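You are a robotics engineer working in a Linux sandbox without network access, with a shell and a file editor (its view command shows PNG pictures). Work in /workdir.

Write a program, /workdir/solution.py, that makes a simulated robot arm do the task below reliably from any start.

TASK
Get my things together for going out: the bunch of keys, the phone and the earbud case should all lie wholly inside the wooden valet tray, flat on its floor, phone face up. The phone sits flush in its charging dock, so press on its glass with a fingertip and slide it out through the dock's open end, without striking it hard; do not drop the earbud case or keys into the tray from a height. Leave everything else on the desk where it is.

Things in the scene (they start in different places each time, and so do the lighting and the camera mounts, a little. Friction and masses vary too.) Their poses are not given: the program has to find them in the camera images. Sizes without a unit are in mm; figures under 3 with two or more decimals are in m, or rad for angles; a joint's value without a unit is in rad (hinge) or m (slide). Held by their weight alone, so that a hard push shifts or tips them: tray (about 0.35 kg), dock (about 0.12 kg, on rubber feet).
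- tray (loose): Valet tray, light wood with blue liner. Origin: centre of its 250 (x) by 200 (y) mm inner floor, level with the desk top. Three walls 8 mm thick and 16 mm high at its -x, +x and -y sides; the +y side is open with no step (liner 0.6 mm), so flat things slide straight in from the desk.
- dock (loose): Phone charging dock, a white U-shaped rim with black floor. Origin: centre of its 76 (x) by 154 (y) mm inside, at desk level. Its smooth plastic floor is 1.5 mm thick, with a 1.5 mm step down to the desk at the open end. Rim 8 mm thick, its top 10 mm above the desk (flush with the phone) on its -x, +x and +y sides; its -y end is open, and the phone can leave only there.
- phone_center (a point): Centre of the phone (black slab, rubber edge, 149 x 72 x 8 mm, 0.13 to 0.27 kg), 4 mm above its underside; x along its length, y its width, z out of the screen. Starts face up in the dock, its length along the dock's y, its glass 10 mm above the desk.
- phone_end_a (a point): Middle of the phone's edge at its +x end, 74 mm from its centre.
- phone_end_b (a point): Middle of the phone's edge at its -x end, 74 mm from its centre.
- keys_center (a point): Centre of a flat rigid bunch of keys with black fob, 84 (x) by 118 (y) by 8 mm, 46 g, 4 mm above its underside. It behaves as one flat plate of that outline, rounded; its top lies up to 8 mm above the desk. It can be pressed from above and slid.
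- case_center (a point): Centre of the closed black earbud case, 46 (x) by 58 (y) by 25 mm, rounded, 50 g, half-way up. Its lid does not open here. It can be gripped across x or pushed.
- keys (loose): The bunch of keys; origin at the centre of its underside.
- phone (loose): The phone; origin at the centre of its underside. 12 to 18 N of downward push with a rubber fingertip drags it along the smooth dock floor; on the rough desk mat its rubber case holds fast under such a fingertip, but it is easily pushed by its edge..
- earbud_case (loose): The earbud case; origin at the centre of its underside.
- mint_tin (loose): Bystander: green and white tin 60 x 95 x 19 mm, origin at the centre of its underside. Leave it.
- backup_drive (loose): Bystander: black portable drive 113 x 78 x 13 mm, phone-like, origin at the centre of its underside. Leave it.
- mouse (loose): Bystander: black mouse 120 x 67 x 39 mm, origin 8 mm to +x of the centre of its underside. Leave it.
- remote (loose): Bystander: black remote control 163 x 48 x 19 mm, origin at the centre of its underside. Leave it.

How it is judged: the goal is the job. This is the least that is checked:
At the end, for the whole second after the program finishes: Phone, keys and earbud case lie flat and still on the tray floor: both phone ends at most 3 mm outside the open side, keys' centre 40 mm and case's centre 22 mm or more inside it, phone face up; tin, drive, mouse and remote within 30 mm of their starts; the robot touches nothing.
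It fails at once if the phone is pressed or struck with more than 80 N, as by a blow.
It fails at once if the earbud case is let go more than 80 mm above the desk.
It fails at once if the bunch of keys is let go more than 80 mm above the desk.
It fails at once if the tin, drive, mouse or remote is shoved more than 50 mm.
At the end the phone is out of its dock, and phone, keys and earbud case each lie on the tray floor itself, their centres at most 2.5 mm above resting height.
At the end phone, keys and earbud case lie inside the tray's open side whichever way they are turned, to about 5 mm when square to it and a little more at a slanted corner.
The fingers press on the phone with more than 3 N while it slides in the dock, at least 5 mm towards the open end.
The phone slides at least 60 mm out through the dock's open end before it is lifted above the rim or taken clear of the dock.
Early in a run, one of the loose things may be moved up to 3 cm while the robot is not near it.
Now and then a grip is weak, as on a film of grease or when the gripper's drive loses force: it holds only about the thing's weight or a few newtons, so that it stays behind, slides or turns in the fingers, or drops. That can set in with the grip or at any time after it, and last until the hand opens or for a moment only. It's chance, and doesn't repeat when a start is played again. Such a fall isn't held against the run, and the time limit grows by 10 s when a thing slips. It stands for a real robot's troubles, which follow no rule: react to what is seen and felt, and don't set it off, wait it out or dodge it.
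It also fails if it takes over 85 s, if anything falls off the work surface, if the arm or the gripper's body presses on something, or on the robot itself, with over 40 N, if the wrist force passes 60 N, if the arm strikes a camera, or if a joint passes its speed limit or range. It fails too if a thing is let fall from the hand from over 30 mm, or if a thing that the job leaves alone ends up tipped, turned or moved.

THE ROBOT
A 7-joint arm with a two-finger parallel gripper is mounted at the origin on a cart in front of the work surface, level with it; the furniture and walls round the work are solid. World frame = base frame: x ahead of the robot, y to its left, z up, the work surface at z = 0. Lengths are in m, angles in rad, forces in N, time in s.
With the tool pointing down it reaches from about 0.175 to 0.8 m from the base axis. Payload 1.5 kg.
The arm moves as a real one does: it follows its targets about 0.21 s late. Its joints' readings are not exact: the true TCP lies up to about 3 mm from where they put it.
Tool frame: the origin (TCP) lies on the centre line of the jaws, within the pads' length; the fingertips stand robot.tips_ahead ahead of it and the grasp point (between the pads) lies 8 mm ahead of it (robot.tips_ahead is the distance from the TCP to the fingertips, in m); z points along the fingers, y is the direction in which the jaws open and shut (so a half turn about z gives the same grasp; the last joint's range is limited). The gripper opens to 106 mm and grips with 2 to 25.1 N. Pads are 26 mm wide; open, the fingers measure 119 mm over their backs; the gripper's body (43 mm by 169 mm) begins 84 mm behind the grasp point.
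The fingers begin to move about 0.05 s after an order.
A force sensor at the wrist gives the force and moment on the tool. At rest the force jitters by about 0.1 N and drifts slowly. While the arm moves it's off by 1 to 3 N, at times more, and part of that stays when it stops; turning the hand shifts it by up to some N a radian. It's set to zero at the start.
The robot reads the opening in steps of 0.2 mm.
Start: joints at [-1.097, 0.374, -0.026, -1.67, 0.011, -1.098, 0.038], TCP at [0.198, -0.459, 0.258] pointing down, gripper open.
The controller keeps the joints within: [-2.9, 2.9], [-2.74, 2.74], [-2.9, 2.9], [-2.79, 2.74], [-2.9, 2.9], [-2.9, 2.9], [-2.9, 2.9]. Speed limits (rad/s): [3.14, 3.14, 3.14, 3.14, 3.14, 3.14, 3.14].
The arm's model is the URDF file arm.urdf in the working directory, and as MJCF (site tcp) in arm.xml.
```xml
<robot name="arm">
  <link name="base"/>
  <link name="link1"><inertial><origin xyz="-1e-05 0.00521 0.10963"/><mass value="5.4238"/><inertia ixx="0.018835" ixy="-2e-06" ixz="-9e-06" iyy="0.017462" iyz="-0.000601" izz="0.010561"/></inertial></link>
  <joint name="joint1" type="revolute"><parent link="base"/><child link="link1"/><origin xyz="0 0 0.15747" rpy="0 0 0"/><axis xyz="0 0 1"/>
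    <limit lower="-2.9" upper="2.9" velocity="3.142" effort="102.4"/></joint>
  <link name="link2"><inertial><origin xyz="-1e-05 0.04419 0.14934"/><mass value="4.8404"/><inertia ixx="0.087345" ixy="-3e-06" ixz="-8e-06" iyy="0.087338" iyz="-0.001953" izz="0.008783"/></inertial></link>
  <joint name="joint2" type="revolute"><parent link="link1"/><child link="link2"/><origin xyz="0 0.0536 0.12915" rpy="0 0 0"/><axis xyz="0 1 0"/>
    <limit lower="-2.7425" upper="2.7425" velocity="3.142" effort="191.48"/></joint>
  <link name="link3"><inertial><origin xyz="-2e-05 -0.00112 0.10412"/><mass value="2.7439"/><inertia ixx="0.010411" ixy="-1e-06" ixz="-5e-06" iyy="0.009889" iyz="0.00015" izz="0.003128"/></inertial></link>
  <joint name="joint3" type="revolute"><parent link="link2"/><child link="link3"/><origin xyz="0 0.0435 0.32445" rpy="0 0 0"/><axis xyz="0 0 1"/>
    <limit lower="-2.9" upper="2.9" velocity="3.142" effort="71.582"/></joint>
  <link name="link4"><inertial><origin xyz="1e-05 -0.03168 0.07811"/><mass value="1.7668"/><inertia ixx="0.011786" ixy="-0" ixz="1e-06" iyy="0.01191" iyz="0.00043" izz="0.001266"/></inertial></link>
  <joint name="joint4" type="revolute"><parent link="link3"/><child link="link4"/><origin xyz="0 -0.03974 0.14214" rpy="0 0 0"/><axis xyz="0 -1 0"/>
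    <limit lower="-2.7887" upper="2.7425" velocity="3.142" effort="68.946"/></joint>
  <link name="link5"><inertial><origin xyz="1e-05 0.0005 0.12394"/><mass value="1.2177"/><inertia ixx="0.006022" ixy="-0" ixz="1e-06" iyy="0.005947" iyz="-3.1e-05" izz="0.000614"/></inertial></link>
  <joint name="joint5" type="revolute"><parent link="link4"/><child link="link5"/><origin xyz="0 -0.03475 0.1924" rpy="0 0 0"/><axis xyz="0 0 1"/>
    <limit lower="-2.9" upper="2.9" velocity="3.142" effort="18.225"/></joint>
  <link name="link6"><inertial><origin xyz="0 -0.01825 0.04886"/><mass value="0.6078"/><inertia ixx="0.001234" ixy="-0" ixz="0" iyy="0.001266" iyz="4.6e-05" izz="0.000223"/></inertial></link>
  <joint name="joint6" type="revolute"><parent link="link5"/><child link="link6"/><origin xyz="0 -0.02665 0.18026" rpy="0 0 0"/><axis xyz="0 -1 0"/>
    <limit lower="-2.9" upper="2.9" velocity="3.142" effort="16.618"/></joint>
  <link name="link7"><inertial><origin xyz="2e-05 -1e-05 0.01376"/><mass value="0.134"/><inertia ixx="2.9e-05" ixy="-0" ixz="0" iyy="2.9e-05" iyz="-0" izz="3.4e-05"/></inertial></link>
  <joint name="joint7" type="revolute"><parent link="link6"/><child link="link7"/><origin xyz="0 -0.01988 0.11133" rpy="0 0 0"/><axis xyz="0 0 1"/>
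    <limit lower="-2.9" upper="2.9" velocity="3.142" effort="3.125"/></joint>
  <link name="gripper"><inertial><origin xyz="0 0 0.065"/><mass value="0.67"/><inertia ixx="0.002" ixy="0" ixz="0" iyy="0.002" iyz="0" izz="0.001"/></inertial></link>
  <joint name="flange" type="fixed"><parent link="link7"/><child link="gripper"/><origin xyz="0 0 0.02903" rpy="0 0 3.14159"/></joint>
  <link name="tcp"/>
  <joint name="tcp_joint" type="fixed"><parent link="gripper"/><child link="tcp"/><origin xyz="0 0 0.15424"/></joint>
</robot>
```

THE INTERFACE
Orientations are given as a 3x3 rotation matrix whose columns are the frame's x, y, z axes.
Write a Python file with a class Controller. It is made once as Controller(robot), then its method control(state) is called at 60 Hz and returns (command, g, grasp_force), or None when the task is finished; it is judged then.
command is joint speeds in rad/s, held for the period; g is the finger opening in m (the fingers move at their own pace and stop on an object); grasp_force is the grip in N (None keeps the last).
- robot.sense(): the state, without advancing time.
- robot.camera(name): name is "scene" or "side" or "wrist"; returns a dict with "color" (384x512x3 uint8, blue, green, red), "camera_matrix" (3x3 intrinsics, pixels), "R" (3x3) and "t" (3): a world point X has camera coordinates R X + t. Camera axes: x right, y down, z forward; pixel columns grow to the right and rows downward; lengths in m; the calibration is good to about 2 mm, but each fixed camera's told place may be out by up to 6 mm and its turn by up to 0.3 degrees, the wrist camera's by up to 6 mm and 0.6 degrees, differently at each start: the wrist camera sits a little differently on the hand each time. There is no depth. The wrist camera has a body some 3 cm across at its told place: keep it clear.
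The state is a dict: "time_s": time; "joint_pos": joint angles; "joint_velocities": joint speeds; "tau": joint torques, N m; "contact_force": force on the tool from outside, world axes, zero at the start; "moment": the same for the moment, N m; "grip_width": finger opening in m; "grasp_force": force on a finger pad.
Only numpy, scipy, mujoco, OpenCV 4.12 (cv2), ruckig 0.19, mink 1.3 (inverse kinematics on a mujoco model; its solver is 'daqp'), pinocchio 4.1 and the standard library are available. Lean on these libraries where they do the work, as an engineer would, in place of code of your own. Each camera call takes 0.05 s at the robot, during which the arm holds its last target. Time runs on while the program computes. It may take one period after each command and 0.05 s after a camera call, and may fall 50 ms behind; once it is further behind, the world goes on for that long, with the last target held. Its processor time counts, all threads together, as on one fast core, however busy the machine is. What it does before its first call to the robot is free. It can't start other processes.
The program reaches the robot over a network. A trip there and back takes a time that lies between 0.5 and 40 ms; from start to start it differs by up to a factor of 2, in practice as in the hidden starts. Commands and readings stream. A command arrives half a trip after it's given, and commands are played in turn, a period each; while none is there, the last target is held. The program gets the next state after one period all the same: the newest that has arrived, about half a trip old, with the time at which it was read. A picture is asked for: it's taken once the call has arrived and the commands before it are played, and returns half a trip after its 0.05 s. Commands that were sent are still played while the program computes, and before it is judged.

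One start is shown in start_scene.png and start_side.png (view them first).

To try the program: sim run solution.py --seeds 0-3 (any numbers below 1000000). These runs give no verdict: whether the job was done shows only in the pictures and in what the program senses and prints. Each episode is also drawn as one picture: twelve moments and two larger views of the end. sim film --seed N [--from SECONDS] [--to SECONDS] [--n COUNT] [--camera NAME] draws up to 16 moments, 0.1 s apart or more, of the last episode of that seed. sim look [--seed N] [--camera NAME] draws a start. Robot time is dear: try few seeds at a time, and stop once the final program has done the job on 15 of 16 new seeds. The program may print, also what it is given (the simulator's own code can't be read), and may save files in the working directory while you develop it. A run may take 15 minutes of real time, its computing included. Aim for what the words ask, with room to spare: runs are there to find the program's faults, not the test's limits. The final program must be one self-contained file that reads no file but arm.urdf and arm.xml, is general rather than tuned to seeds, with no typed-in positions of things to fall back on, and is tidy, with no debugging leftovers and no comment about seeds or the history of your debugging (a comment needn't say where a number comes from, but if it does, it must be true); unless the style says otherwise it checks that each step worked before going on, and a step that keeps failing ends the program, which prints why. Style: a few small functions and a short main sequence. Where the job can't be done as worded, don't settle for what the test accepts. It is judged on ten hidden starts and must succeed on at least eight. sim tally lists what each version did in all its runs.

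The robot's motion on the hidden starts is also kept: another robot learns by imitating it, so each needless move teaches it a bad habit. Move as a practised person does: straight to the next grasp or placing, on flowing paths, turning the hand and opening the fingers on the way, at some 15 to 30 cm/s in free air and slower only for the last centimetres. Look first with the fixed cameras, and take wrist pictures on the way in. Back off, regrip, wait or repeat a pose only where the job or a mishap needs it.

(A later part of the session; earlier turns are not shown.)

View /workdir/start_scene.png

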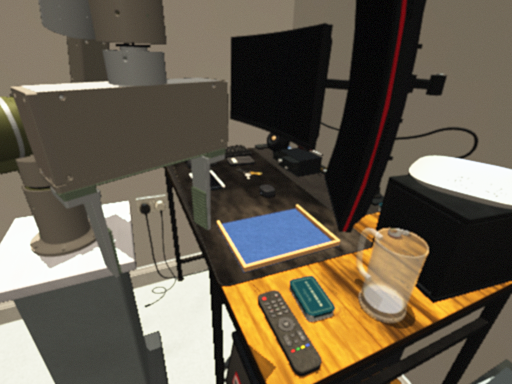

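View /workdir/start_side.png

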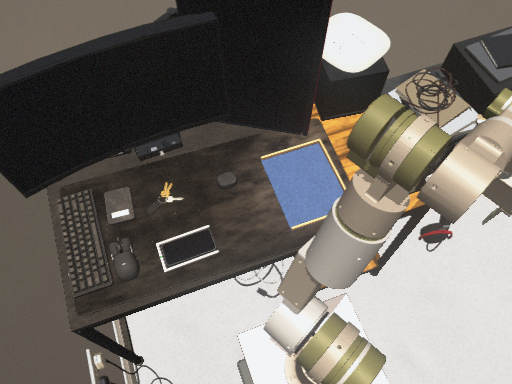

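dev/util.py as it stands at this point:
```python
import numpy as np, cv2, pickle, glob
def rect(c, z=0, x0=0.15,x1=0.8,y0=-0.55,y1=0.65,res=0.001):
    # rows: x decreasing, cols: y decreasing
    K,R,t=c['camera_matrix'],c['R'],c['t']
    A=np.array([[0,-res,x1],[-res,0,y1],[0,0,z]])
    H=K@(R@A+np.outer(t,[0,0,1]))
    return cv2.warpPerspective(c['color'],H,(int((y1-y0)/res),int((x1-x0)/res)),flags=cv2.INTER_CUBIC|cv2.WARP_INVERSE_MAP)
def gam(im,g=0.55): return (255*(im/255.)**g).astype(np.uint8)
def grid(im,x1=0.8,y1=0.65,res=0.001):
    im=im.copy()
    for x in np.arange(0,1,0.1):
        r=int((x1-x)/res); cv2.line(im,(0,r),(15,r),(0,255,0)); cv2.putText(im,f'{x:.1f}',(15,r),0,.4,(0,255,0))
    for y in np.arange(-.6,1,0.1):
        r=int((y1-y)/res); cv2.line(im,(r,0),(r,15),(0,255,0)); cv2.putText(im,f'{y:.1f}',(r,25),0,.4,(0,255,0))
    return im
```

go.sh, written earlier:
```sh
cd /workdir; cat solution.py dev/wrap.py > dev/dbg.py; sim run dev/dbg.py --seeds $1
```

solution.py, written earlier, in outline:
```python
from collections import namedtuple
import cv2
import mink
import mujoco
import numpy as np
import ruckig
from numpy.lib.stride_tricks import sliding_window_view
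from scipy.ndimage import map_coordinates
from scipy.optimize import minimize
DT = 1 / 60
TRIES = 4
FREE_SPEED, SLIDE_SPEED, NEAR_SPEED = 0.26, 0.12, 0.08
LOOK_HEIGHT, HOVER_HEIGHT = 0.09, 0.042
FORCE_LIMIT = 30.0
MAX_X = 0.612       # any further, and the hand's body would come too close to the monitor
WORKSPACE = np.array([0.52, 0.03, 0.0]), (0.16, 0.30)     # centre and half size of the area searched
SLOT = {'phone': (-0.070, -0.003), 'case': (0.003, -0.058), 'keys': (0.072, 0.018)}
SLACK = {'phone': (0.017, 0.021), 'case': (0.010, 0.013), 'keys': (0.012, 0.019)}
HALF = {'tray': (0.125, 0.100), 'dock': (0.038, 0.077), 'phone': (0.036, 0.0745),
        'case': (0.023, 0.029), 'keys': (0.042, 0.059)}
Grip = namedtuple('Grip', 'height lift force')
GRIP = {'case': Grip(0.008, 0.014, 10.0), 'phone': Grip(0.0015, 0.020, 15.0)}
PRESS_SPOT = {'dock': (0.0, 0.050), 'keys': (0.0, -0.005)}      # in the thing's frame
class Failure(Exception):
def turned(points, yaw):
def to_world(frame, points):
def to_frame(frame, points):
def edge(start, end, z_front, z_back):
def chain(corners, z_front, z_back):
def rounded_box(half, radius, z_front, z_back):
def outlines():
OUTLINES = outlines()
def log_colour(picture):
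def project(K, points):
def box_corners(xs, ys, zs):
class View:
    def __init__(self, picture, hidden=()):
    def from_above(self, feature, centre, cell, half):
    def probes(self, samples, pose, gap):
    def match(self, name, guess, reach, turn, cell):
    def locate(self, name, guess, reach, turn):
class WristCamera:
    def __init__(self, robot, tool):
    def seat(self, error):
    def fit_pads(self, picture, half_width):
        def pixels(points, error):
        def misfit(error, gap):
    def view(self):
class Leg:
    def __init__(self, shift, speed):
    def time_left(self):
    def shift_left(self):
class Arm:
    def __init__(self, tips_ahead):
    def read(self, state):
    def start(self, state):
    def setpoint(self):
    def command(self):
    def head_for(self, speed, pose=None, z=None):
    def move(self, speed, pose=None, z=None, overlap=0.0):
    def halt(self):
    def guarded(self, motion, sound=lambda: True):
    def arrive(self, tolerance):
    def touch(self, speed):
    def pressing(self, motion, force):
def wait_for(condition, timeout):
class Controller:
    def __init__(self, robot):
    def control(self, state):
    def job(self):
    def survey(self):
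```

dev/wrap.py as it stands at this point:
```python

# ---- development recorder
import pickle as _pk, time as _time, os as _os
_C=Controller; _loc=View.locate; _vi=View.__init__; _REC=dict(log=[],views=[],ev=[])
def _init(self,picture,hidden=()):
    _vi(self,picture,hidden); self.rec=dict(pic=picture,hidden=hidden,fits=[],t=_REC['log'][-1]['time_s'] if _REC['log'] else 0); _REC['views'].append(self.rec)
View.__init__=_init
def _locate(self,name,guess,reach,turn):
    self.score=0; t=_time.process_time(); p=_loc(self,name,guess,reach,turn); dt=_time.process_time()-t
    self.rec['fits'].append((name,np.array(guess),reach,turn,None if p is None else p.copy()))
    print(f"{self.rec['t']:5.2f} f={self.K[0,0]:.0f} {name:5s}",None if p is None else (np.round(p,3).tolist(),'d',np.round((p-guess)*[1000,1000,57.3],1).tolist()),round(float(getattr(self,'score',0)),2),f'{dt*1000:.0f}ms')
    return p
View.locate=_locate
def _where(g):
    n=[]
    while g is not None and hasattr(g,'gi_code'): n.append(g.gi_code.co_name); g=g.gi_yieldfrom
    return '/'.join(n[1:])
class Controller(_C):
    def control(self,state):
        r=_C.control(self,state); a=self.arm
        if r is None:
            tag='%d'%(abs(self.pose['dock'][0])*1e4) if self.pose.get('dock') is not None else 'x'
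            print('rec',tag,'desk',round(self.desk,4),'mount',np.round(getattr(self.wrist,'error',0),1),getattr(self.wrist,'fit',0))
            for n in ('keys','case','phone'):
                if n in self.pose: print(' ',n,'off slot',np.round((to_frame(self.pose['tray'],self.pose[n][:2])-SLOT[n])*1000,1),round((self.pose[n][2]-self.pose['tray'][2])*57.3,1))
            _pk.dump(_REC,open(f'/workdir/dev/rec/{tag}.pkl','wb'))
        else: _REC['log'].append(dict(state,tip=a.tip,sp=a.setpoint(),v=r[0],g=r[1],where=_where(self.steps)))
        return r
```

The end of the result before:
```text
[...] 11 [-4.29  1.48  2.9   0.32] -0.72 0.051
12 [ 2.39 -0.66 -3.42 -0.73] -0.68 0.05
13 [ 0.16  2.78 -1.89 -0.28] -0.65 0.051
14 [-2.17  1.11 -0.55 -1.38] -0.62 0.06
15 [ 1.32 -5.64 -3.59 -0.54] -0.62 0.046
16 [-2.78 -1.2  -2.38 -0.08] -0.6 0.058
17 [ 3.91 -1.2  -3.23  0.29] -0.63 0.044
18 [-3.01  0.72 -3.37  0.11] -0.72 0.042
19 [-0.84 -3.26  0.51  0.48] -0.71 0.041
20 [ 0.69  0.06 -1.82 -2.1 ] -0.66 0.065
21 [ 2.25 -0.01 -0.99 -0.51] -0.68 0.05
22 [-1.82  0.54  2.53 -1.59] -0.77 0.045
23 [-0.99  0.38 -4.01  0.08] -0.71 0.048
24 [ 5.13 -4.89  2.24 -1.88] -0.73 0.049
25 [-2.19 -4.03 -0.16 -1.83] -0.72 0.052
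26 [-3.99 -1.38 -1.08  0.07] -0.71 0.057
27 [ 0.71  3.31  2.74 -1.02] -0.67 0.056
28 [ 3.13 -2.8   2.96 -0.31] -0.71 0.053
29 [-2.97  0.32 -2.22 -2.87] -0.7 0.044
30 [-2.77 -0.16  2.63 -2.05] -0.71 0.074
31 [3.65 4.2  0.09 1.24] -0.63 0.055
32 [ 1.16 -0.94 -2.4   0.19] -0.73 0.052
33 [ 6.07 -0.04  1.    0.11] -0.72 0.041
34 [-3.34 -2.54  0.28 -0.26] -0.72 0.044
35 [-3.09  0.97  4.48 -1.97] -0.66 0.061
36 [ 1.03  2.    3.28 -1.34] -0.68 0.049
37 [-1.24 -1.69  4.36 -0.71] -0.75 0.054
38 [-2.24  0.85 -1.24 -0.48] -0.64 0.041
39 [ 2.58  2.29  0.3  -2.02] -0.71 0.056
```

```bash
cd /workdir; sh dev/go.sh 1-2
```

```text
seed 1: ran (31.34 s)
  peaks (forces smoothed over 0.04 s; joint_speed as a share of its limit): {'wrist_N': 20.3, 'joint_speed': 0.31}
  printed:
     0.00 f=443 tray  ([0.485, -0.17, 0.084], 'd', [-35.4, -199.9, 4.8]) 0.72 23ms
     0.00 f=443 dock  ([0.422, 0.227, -0.017], 'd', [-98.4, 196.9, -1.0]) 0.92 38ms
     0.00 f=443 keys  ([0.573, 0.051, -0.051], 'd', [52.6, 21.4, -2.9]) 0.65 111ms
     0.00 f=443 case  ([0.563, 0.212, -0.232], 'd', [43.5, 182.0, -13.3]) 0.52 40ms
     0.00 f=278 tray  ([0.488, -0.167, 0.092], 'd', [3.7, 2.5, 0.5]) 0.77 24ms
     2.87 f=345 tray  ([0.486, -0.168, 0.088], 'd', [1.4, 1.7, 0.2]) 0.39 24ms
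     2.87 f=345 keys  ([0.574, 0.053, -0.038], 'd', [1.3, 1.1, 0.8]) 0.95 20ms
     4.88 f=278 tray  ([0.479, -0.186, 0.091], 'd', [-6.6, -17.8, 0.1]) 0.78 20ms
     7.77 f=345 keys  ([0.546, -0.162, 0.075], 'd', [-1.2, 0.2, -0.7]) 0.86 20ms
     9.33 f=345 case  ([0.567, 0.212, -0.445], 'd', [3.1, -0.0, -12.2]) 0.51 16ms
    10.84 f=278 tray  ([0.479, -0.186, 0.091], 'd', [2.4, 0.8, 0.2]) 0.79 24ms
    14.88 f=345 case  ([0.49, -0.248, 0.229], 'd', [4.8, -4.0, 8.1]) 0.74 13ms
    17.01 f=345 dock  ([0.423, 0.228, -0.019], 'd', [1.7, 1.1, -0.1]) 0.57 24ms
    21.61 f=345 phone ([0.423, 0.07, -0.018], 'd', [3.0, 3.5, 0.1]) 1.0 12ms
    22.73 f=278 tray  ([0.479, -0.185, 0.092], 'd', [2.3, 1.3, 0.3]) 0.77 12ms
    The phone did not get to its place in the tray; looking again.
    24.72 f=345 phone ([0.427, 0.07, -0.012], 'd', [0.9, 0.2, 0.3]) 1.0 52ms
    26.28 f=278 tray  ([0.479, -0.185, 0.092], 'd', [2.3, 1.3, 0.3]) 0.77 16ms
    29.95 f=345 phone ([0.412, -0.198, 0.09], 'd', [4.3, -2.5, 0.2]) 1.0 20ms
    The keys, the earbud case and the phone are in the tray.
    rec 4233 desk 0.0019 mount [-2.1 -4.2 -0.3 -0. ] -0.6468104124069214
      keys off slot [-1.1  0.3] -0.7
      case off slot [ 4.4 -4.4] 8.1
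      phone off slot [ 4.1 -2.9] 0.2
seed 2: ran (28.97 s)
  peaks (forces smoothed over 0.04 s; joint_speed as a share of its limit): {'wrist_N': 20.71, 'joint_speed': 0.25}
  printed:
     0.00 f=443 tray  ([0.49, -0.16, 0.066], 'd', [-29.9, -189.8, 3.8]) 0.73 20ms
     0.00 f=443 dock  ([0.436, 0.253, 0.004], 'd', [-84.4, 222.8, 0.2]) 0.93 36ms
     0.00 f=443 keys  ([0.609, 0.234, -0.113], 'd', [89.0, 203.9, -6.5]) 0.72 108ms
     0.00 f=443 case  ([0.586, 0.069, -0.092], 'd', [65.7, 38.6, -5.3]) 0.6 36ms
     0.00 f=278 tray  ([0.481, -0.165, 0.065], 'd', [-9.4, -5.1, -0.1]) 0.75 22ms
     2.97 f=345 tray  ([0.481, -0.169, 0.058], 'd', [-8.7, -9.5, -0.5]) 0.34 20ms
     2.97 f=345 case  ([0.58, 0.058, -0.113], 'd', [-5.6, -10.4, -1.2]) 0.75 8ms
     4.32 f=278 tray  ([0.48, -0.165, 0.071], 'd', [-1.8, 4.3, 0.7]) 0.73 20ms
     7.83 f=345 case  ([0.493, -0.23, 0.023], 'd', [4.9, -2.6, -2.0]) 0.94 12ms
     9.77 f=345 keys  ([0.614, 0.25, -0.12], 'd', [4.6, 16.5, -0.4]) 0.94 12ms
    11.81 f=278 tray  ([0.481, -0.164, 0.068], 'd', [-0.8, 5.2, 0.6]) 0.73 12ms
    16.21 f=345 keys  ([0.553, -0.147, -0.031], 'd', [0.4, -0.1, -5.1]) 0.83 19ms
    18.12 f=345 dock  ([0.43, 0.242, -0.007], 'd', [-5.8, -11.2, -0.6]) 0.68 20ms
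    22.79 f=345 phone ([0.432, 0.085, 0.01], 'd', [3.4, 4.7, 1.0]) 1.0 12ms
    23.95 f=278 tray  ([0.48, -0.164, 0.069], 'd', [-1.0, 5.1, 0.6]) 0.73 16ms
    27.58 f=345 phone ([0.415, -0.179, 0.055], 'd', [3.7, -2.2, -0.1]) 1.0 20ms
    The keys, the earbud case and the phone are in the tray.
    rec 4298 desk 0.002 mount [-3.9  0.6  1.6  0. ] -0.7213303446769714
      keys off slot [ 0.4 -0.1] -5.1
      case off slot [ 4.8 -2.9] -2.0
      phone off slot [ 3.5 -2.4] -0.1
seed 1 drawn, picture: /workdir/pics/film_5_1.png
seed 2 drawn, picture: /workdir/pics/film_5_2.png
2 run
```

View /workdir/pics/film_5_1.png

```bash
cd /workdir/dev; cat > show.py <<'E'
import sys; sys.path.insert(0,'..')
from util import *
import solution as S
np.set_printoptions(precision=1,suppress=True,linewidth=220)
def views(tags,out='a.png',wrist=True):
    ims=[]
    for tag in tags:
      R=pickle.load(open(f'rec/{tag}.pkl','rb'))
      for r in R['views']:
        if wrist and not len(r['hidden']): continue
        v=S.View(r['pic'],r['hidden']); im=gam(r['pic']['color'],.7)
        for h in r['hidden']: cv2.polylines(im,[cv2.convexHull(S.project(v.K,h).astype(np.int32))],True,(255,0,255),1)
        for n,g,_,_,p in r['fits']:
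            if p is None: continue
            a,b=v.probes(S.OUTLINES[n][1],p,0); P=np.c_[a+p[:2],np.zeros(len(a))]
            for u in S.project(v.K,P@v.R.T+v.t): cv2.circle(im,(int(round(u[0])),int(round(u[1]))),1,(0,255,0),-1)
        cv2.putText(im,f"{tag} {r['t']:.1f}",(5,20),0,.6,(0,255,255),2); ims.append(im)
    while len(ims)%4: ims.append(ims[0]*0)
    cv2.imwrite(out,np.vstack([np.hstack(ims[i:i+4]) for i in range(0,len(ims),4)]))
def table(tag,t0,t1,n):
    L=pickle.load(open(f'rec/{tag}.pkl','rb'))['log']
    for l in [l for l in L if t0<=l['time_s']<=t1][::n]:
        print(f"{l['time_s']:.2f}",l['sp'][:3]*1000,l['tip']*1000,l['contact_force'],f"w{l['grip_width']*1000:.1f} g{l['g']*1000:.0f} pf{l['grasp_force']:.1f}",l['where'])
def plot(tags,out='b.png'):
    rows=[]
    for tag in tags:
        L=pickle.load(open(f'rec/{tag}.pkl','rb'))['log']; t=np.array([l['time_s'] for l in L]); p=np.array([l['tip'] for l in L])
        tt=np.arange(0,t[-1],1/60); pp=np.c_[[np.interp(tt,t,p[:,k]) for k in range(3)]].T
        sp=np.linalg.norm(pp[4:]-pp[:-4],axis=1)*15
        im=np.full((330,1900,3),255,np.uint8); k=1900/max(32,t[-1])
        for s in range(int(t[-1])+1): cv2.line(im,(int(s*k),0),(int(s*k),330),(225,225,225)); cv2.putText(im,str(s),(int(s*k),12),0,.4,(0,0,0))
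        for y in (0,100,200,300): cv2.line(im,(0,320-y),(1900,320-y),(200,200,200))
        for x,y,c in ((tt[2:-2],sp*1000,(0,0,0)),(t,p[:,2]*2000,(255,0,0)),(t,[np.linalg.norm(l['contact_force'])*10 for l in L],(0,0,255)),(t,[l['grip_width']*1000 for l in L],(0,160,0))):
            cv2.polylines(im,[np.c_[x*k,320-np.array(y)].astype(np.int32)],False,c,1,cv2.LINE_AA)
        rows.append(im)
    cv2.imwrite(out,np.vstack(rows))
E
python -c "
from show import *
views([4233,4298]); plot([4233,4298]); table(4233,19,24,5)"
```

View /workdir/dev/a.png

View /workdir/dev/b.png

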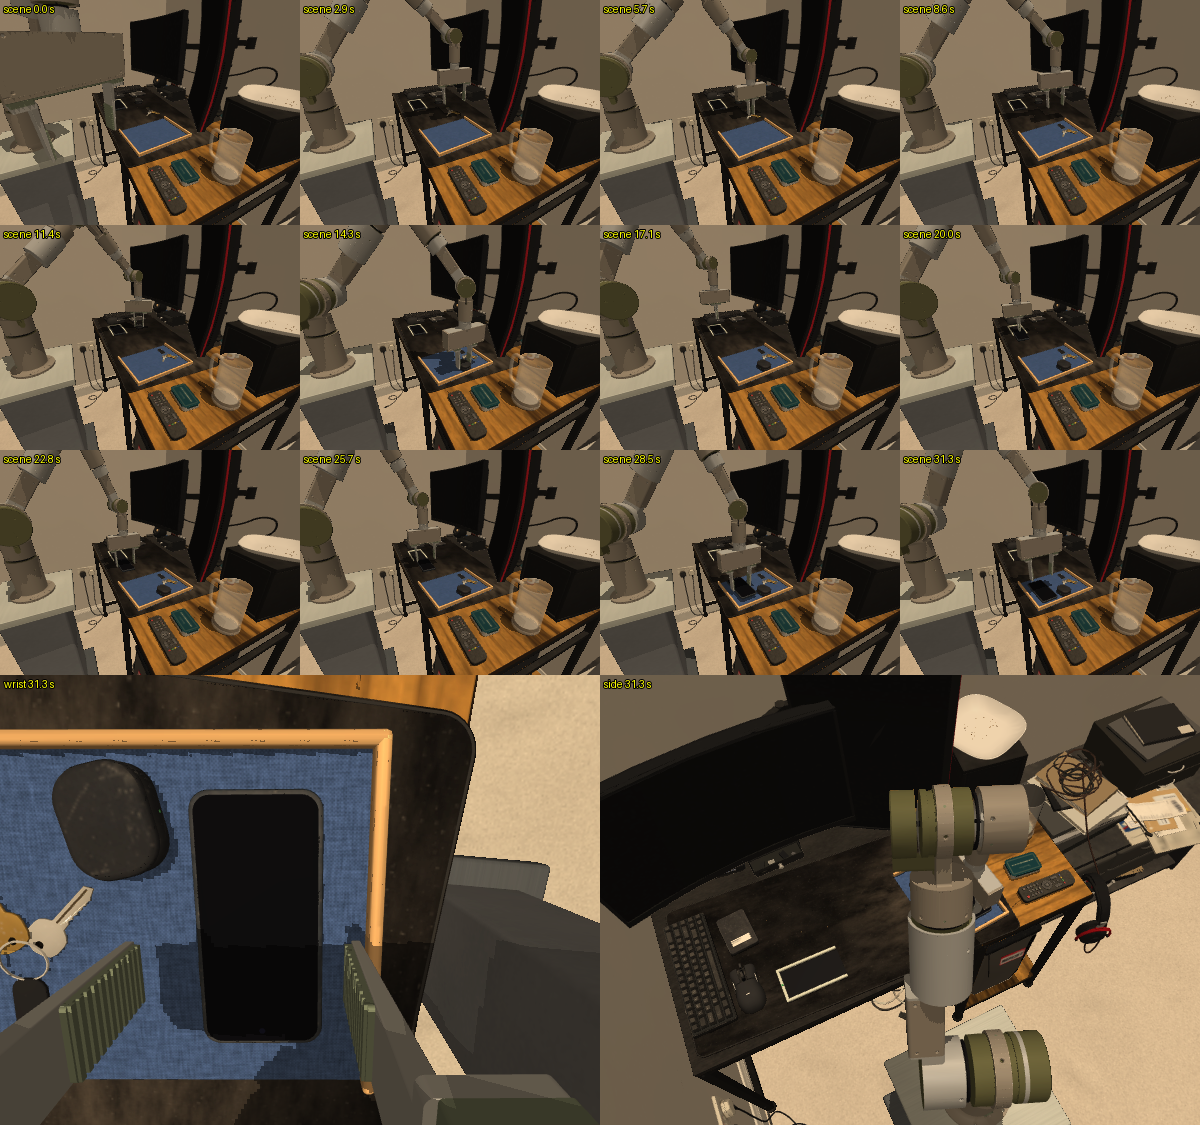

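```text
19.01 [423.7 247.2   7.9] [430.6 272.7  11.9] [-2.9  4.6 13.4] w0.5 g0 pf6.8 undock/guarded
19.09 [423.5 240.5   7.9] [430.5 266.6  11.9] [-3.   4.8 13.7] w0.5 g0 pf7.0 undock/guarded
19.18 [423.4 233.9   7.9] [430.4 260.1  11.8] [-4.2  4.3 14.5] w0.5 g0 pf7.3 undock/guarded
19.26 [423.3 227.2   7.9] [430.2 253.5  11.8] [-2.7  4.5 14.6] w0.5 g0 pf7.5 undock/guarded
19.34 [423.2 220.5   7.9] [430.1 247.   11.8] [-3.9  5.5 15. ] w0.5 g0 pf7.7 undock/guarded
19.43 [423.  213.9   7.9] [429.9 240.5  11.8] [-2.9  5.5 16.1] w0.5 g0 pf7.9 undock/guarded
19.51 [422.9 207.2   7.9] [429.8 233.8  11.8] [-3.7  6.4 16.1] w0.5 g0 pf8.0 undock/guarded
19.59 [422.8 200.5   7.9] [429.6 227.2  11.8] [-4.4  5.7 16.3] w0.5 g0 pf8.2 undock/guarded
19.68 [422.7 193.9   8. ] [429.5 220.6  11.8] [-5.5  5.6 17.1] w0.5 g0 pf8.3 undock/guarded
19.76 [422.5 187.2   8. ] [429.3 214.   11.7] [-3.7  6.1 17.3] w0.5 g0 pf8.4 undock/guarded
19.84 [422.4 180.5   8. ] [429.1 207.5  11.7] [-4.1  6.5 16.8] w0.5 g0 pf8.5 undock/guarded
19.93 [422.3 173.9   8.1] [428.9 201.   11.7] [-4.9  7.1 16.7] w0.5 g0 pf8.6 undock/guarded
20.01 [422.1 167.2   8.1] [428.6 194.6  11.7] [-5.6  7.7 17.7] w0.5 g0 pf8.8 undock/guarded
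20.09 [422.  160.6   8.2] [428.2 188.1  11.7] [-6.1  8.8 17.6] w0.5 g0 pf9.0 undock/guarded
20.18 [421.9 153.9   8.2] [428.9 180.7  11.7] [-4.3  7.6 17.5] w0.5 g0 pf8.2 undock/guarded
20.26 [421.8 147.2   8.2] [428.8 173.7  11.7] [-3.4  7.5 16.9] w0.5 g0 pf8.4 undock/guarded
20.34 [421.6 140.6   8.3] [428.6 166.8  11.6] [-4.   6.6 16.7] w0.5 g0 pf8.4 undock/guarded
20.43 [421.5 133.9   8.3] [428.4 159.9  11.6] [-3.1  7.5 15.6] w0.5 g0 pf8.3 undock/guarded
20.51 [421.4 127.2   8.3] [428.3 152.9  11.6] [-3.2  6.7 16.3] w0.5 g0 pf7.9 undock/guarded
20.59 [421.3 120.8   8.4] [428.2 145.8  11.5] [-4.   4.8 15.3] w0.5 g0 pf7.7 undock/guarded
20.68 [421.2 117.1   8.4] [428.4 138.7  11.4] [-3.3  4.1 14.4] w0.5 g0 pf7.0 undock/guarded
20.76 [421.2 116.5   8.3] [429.7 130.5  11.4] [-0.5  1.9 10.8] w0.5 g0 pf5.6 undock/guarded
20.84 [421.2 116.5   8.9] [426.9 123.4   9.8] [-3.3  4.3 31.1] w0.5 g0 pf18.1 undock/wait_for
20.93 [421.2 116.5  12.9] [426.8 120.4   9.9] [-1.3  0.8  3.5] w0.5 g0 pf1.7 undock/wait_for
21.01 [421.2 116.5  21.3] [426.5 119.   10. ] [0.1 0.8 0.2] w0.5 g0 pf0.0 undock/wait_for
21.09 [421.2 116.5  31.1] [424.6 117.   12. ] [-0.9 -1.  -0.8] w0.5 g0 pf0.0 undock/wait_for
21.18 [421.2 116.2  38.7] [424.6 116.9  18. ] [-0.7  0.  -1.5] w0.5 g92 pf0.0 undock/wait_for
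21.26 [421.1 113.1  41.7] [424.1 116.4  25.9] [-1.3  0.3 -0.7] w8.1 g92 pf0.0 undock/wait_for
21.34 [421.  104.9  42. ] [425.6 116.7  34. ] [-0.3  0.2  0.2] w24.7 g92 pf0.0 undock/wait_for
21.43 [420.7  92.8  42. ] [425.9 114.7  39.2] [-0.5  0.   0.3] w42.9 g92 pf0.0 undock/wait_for
21.51 [420.5  80.4  42. ] [427.2 109.4  41.9] [-0.9  0.5 -1. ] w61.3 g92 pf0.0 undock/wait_for
21.59 [420.3  71.2  42. ] [426.5  99.9  42.8] [-1.4 -0.3  0. ] w79.9 g92 pf0.0 undock/wait_for
21.75 [420.4  67.3  42. ] [425.3  79.4  43.2] [-0.6 -1.6  0.1] w91.6 g92 pf0.0 stow/carry/come_down/guarded
21.83 [421.8  68.4  40.4] [425.1  73.7  43.3] [-0.5 -0.3  0.6] w91.9 g92 pf0.0 stow/carry/come_down/guarded
21.92 [423.1  69.8  35.2] [425.3  70.2  43.3] [-1.4 -0.6  0.3] w91.9 g92 pf0.0 stow/carry/come_down/guarded
22.00 [423.2  70.   28.6] [426.3  69.2  42.8] [-0.8 -0.4  0.2] w91.9 g92 pf0.0 stow/carry/come_down/guarded
22.08 [423.2  70.   21.9] [426.5  69.7  39.2] [-0.2 -0.1  0.1] w91.9 g92 pf0.0 stow/carry/come_down/guarded
22.17 [423.2  70.   15.2] [427.1  69.8  33.8] [-0.1  0.4  0.2] w91.9 g92 pf0.0 stow/carry/come_down/guarded
22.25 [423.2  70.    8.7] [427.8  70.2  27.7] [ 0.5 -0.1  0.3] w91.9 g92 pf0.0 stow/carry/come_down/guarded
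22.33 [423.2  70.    4.3] [428.9  70.4  21.5] [-0.4 -0.3  0.9] w91.9 g92 pf0.0 stow/carry/come_down/guarded
22.42 [423.2  70.    3.4] [428.6  70.5  15. ] [-0.3 -0.9 -0.3] w91.9 g92 pf0.0 stow/carry/come_down/guarded
22.50 [423.2  70.    3.4] [428.   70.3   9.7] [-1.3 -0.7  0.2] w91.9 g92 pf0.0 stow/carry/arrive/wait_for
22.58 [423.2  70.    3.4] [428.   70.3   6.9] [0.1 0.2 0.4] w91.9 g92 pf0.0 stow/carry/arrive/wait_for
22.67 [423.2  70.    3.4] [428.2  70.3   5.8] [-0.6 -0.5  0.3] w91.9 g92 pf0.0 stow/carry/arrive/wait_for
22.75 [423.2  70.    3.4] [428.2  70.4   5.3] [-0.5 -0.2  0.1] w91.9 g0 pf0.0 stow/carry/wait_for
22.90 [423.2  70.    3.4] [427.7  70.3   4.9] [-1.4 -0.3  0.8] w78.2 g0 pf0.1 stow/carry/wait_for
22.98 [423.2  70.    3.6] [427.9  70.3   4.8] [-0.6  0.   1. ] w71.3 g0 pf15.0 stow/carry/guarded
23.07 [423.2  70.    5.8] [427.9  70.3   4.8] [-0.6  0.2  1.2] w71.3 g0 pf15.0 stow/carry/guarded
23.15 [423.2  70.   11.7] [427.9  70.3   4.7] [-0.9 -0.2  0.9] w71.3 g0 pf8.6 stow/carry/guarded
23.23 [423.2  70.   18.5] [427.4  70.3   5.4] [ 0.2 -0.2 -0.7] w71.5 g0 pf4.7 stow/carry/guarded
23.32 [423.   69.5  22.7] [426.5  70.    9.5] [-1.4  1.1 14.7] w65.6 g0 pf9.5 stow/carry/guarded/halt
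23.40 [422.1  67.2  23.4] [426.8  69.8  15. ] [-1.1 -0.6  0.1] w28.6 g0 pf0.0 stow/carry/guarded/halt
23.48 [421.4  65.7  23.4] [427.2  69.9  19.9] [-0.6 -0.4 -0.2] w5.2 g0 pf0.0 stow/carry/guarded/halt
23.57 [421.4  65.7  23.4] [427.3  68.7  22.7] [-1.4 -0.1 -0.1] w0.8 g82 pf0.0 stow/carry/wait_for
23.65 [421.4  65.7  23.4] [427.9  67.4  24.1] [-1.1 -0.2  0.1] w8.1 g82 pf0.0 stow/carry/wait_for
23.73 [421.4  65.7  23.4] [427.2  66.6  24.5] [-1.  -0.3 -0.4] w24.8 g82 pf0.0 stow/search/halt
23.82 [421.4  65.7  23.4] [426.6  66.1  24.6] [-0.6 -0.5  0. ] w43.1 g82 pf0.0 stow/search/halt
23.90 [421.4  65.7  23.4] [426.5  65.9  24.6] [-0.5 -0.3  0.1] w61.5 g82 pf0.0 stow/search/halt
23.98 [421.4  65.7  24. ] [426.3  65.8  24.7] [-0.4  0.1 -0. ] w77.4 g82 pf0.0 stow/search/move
```

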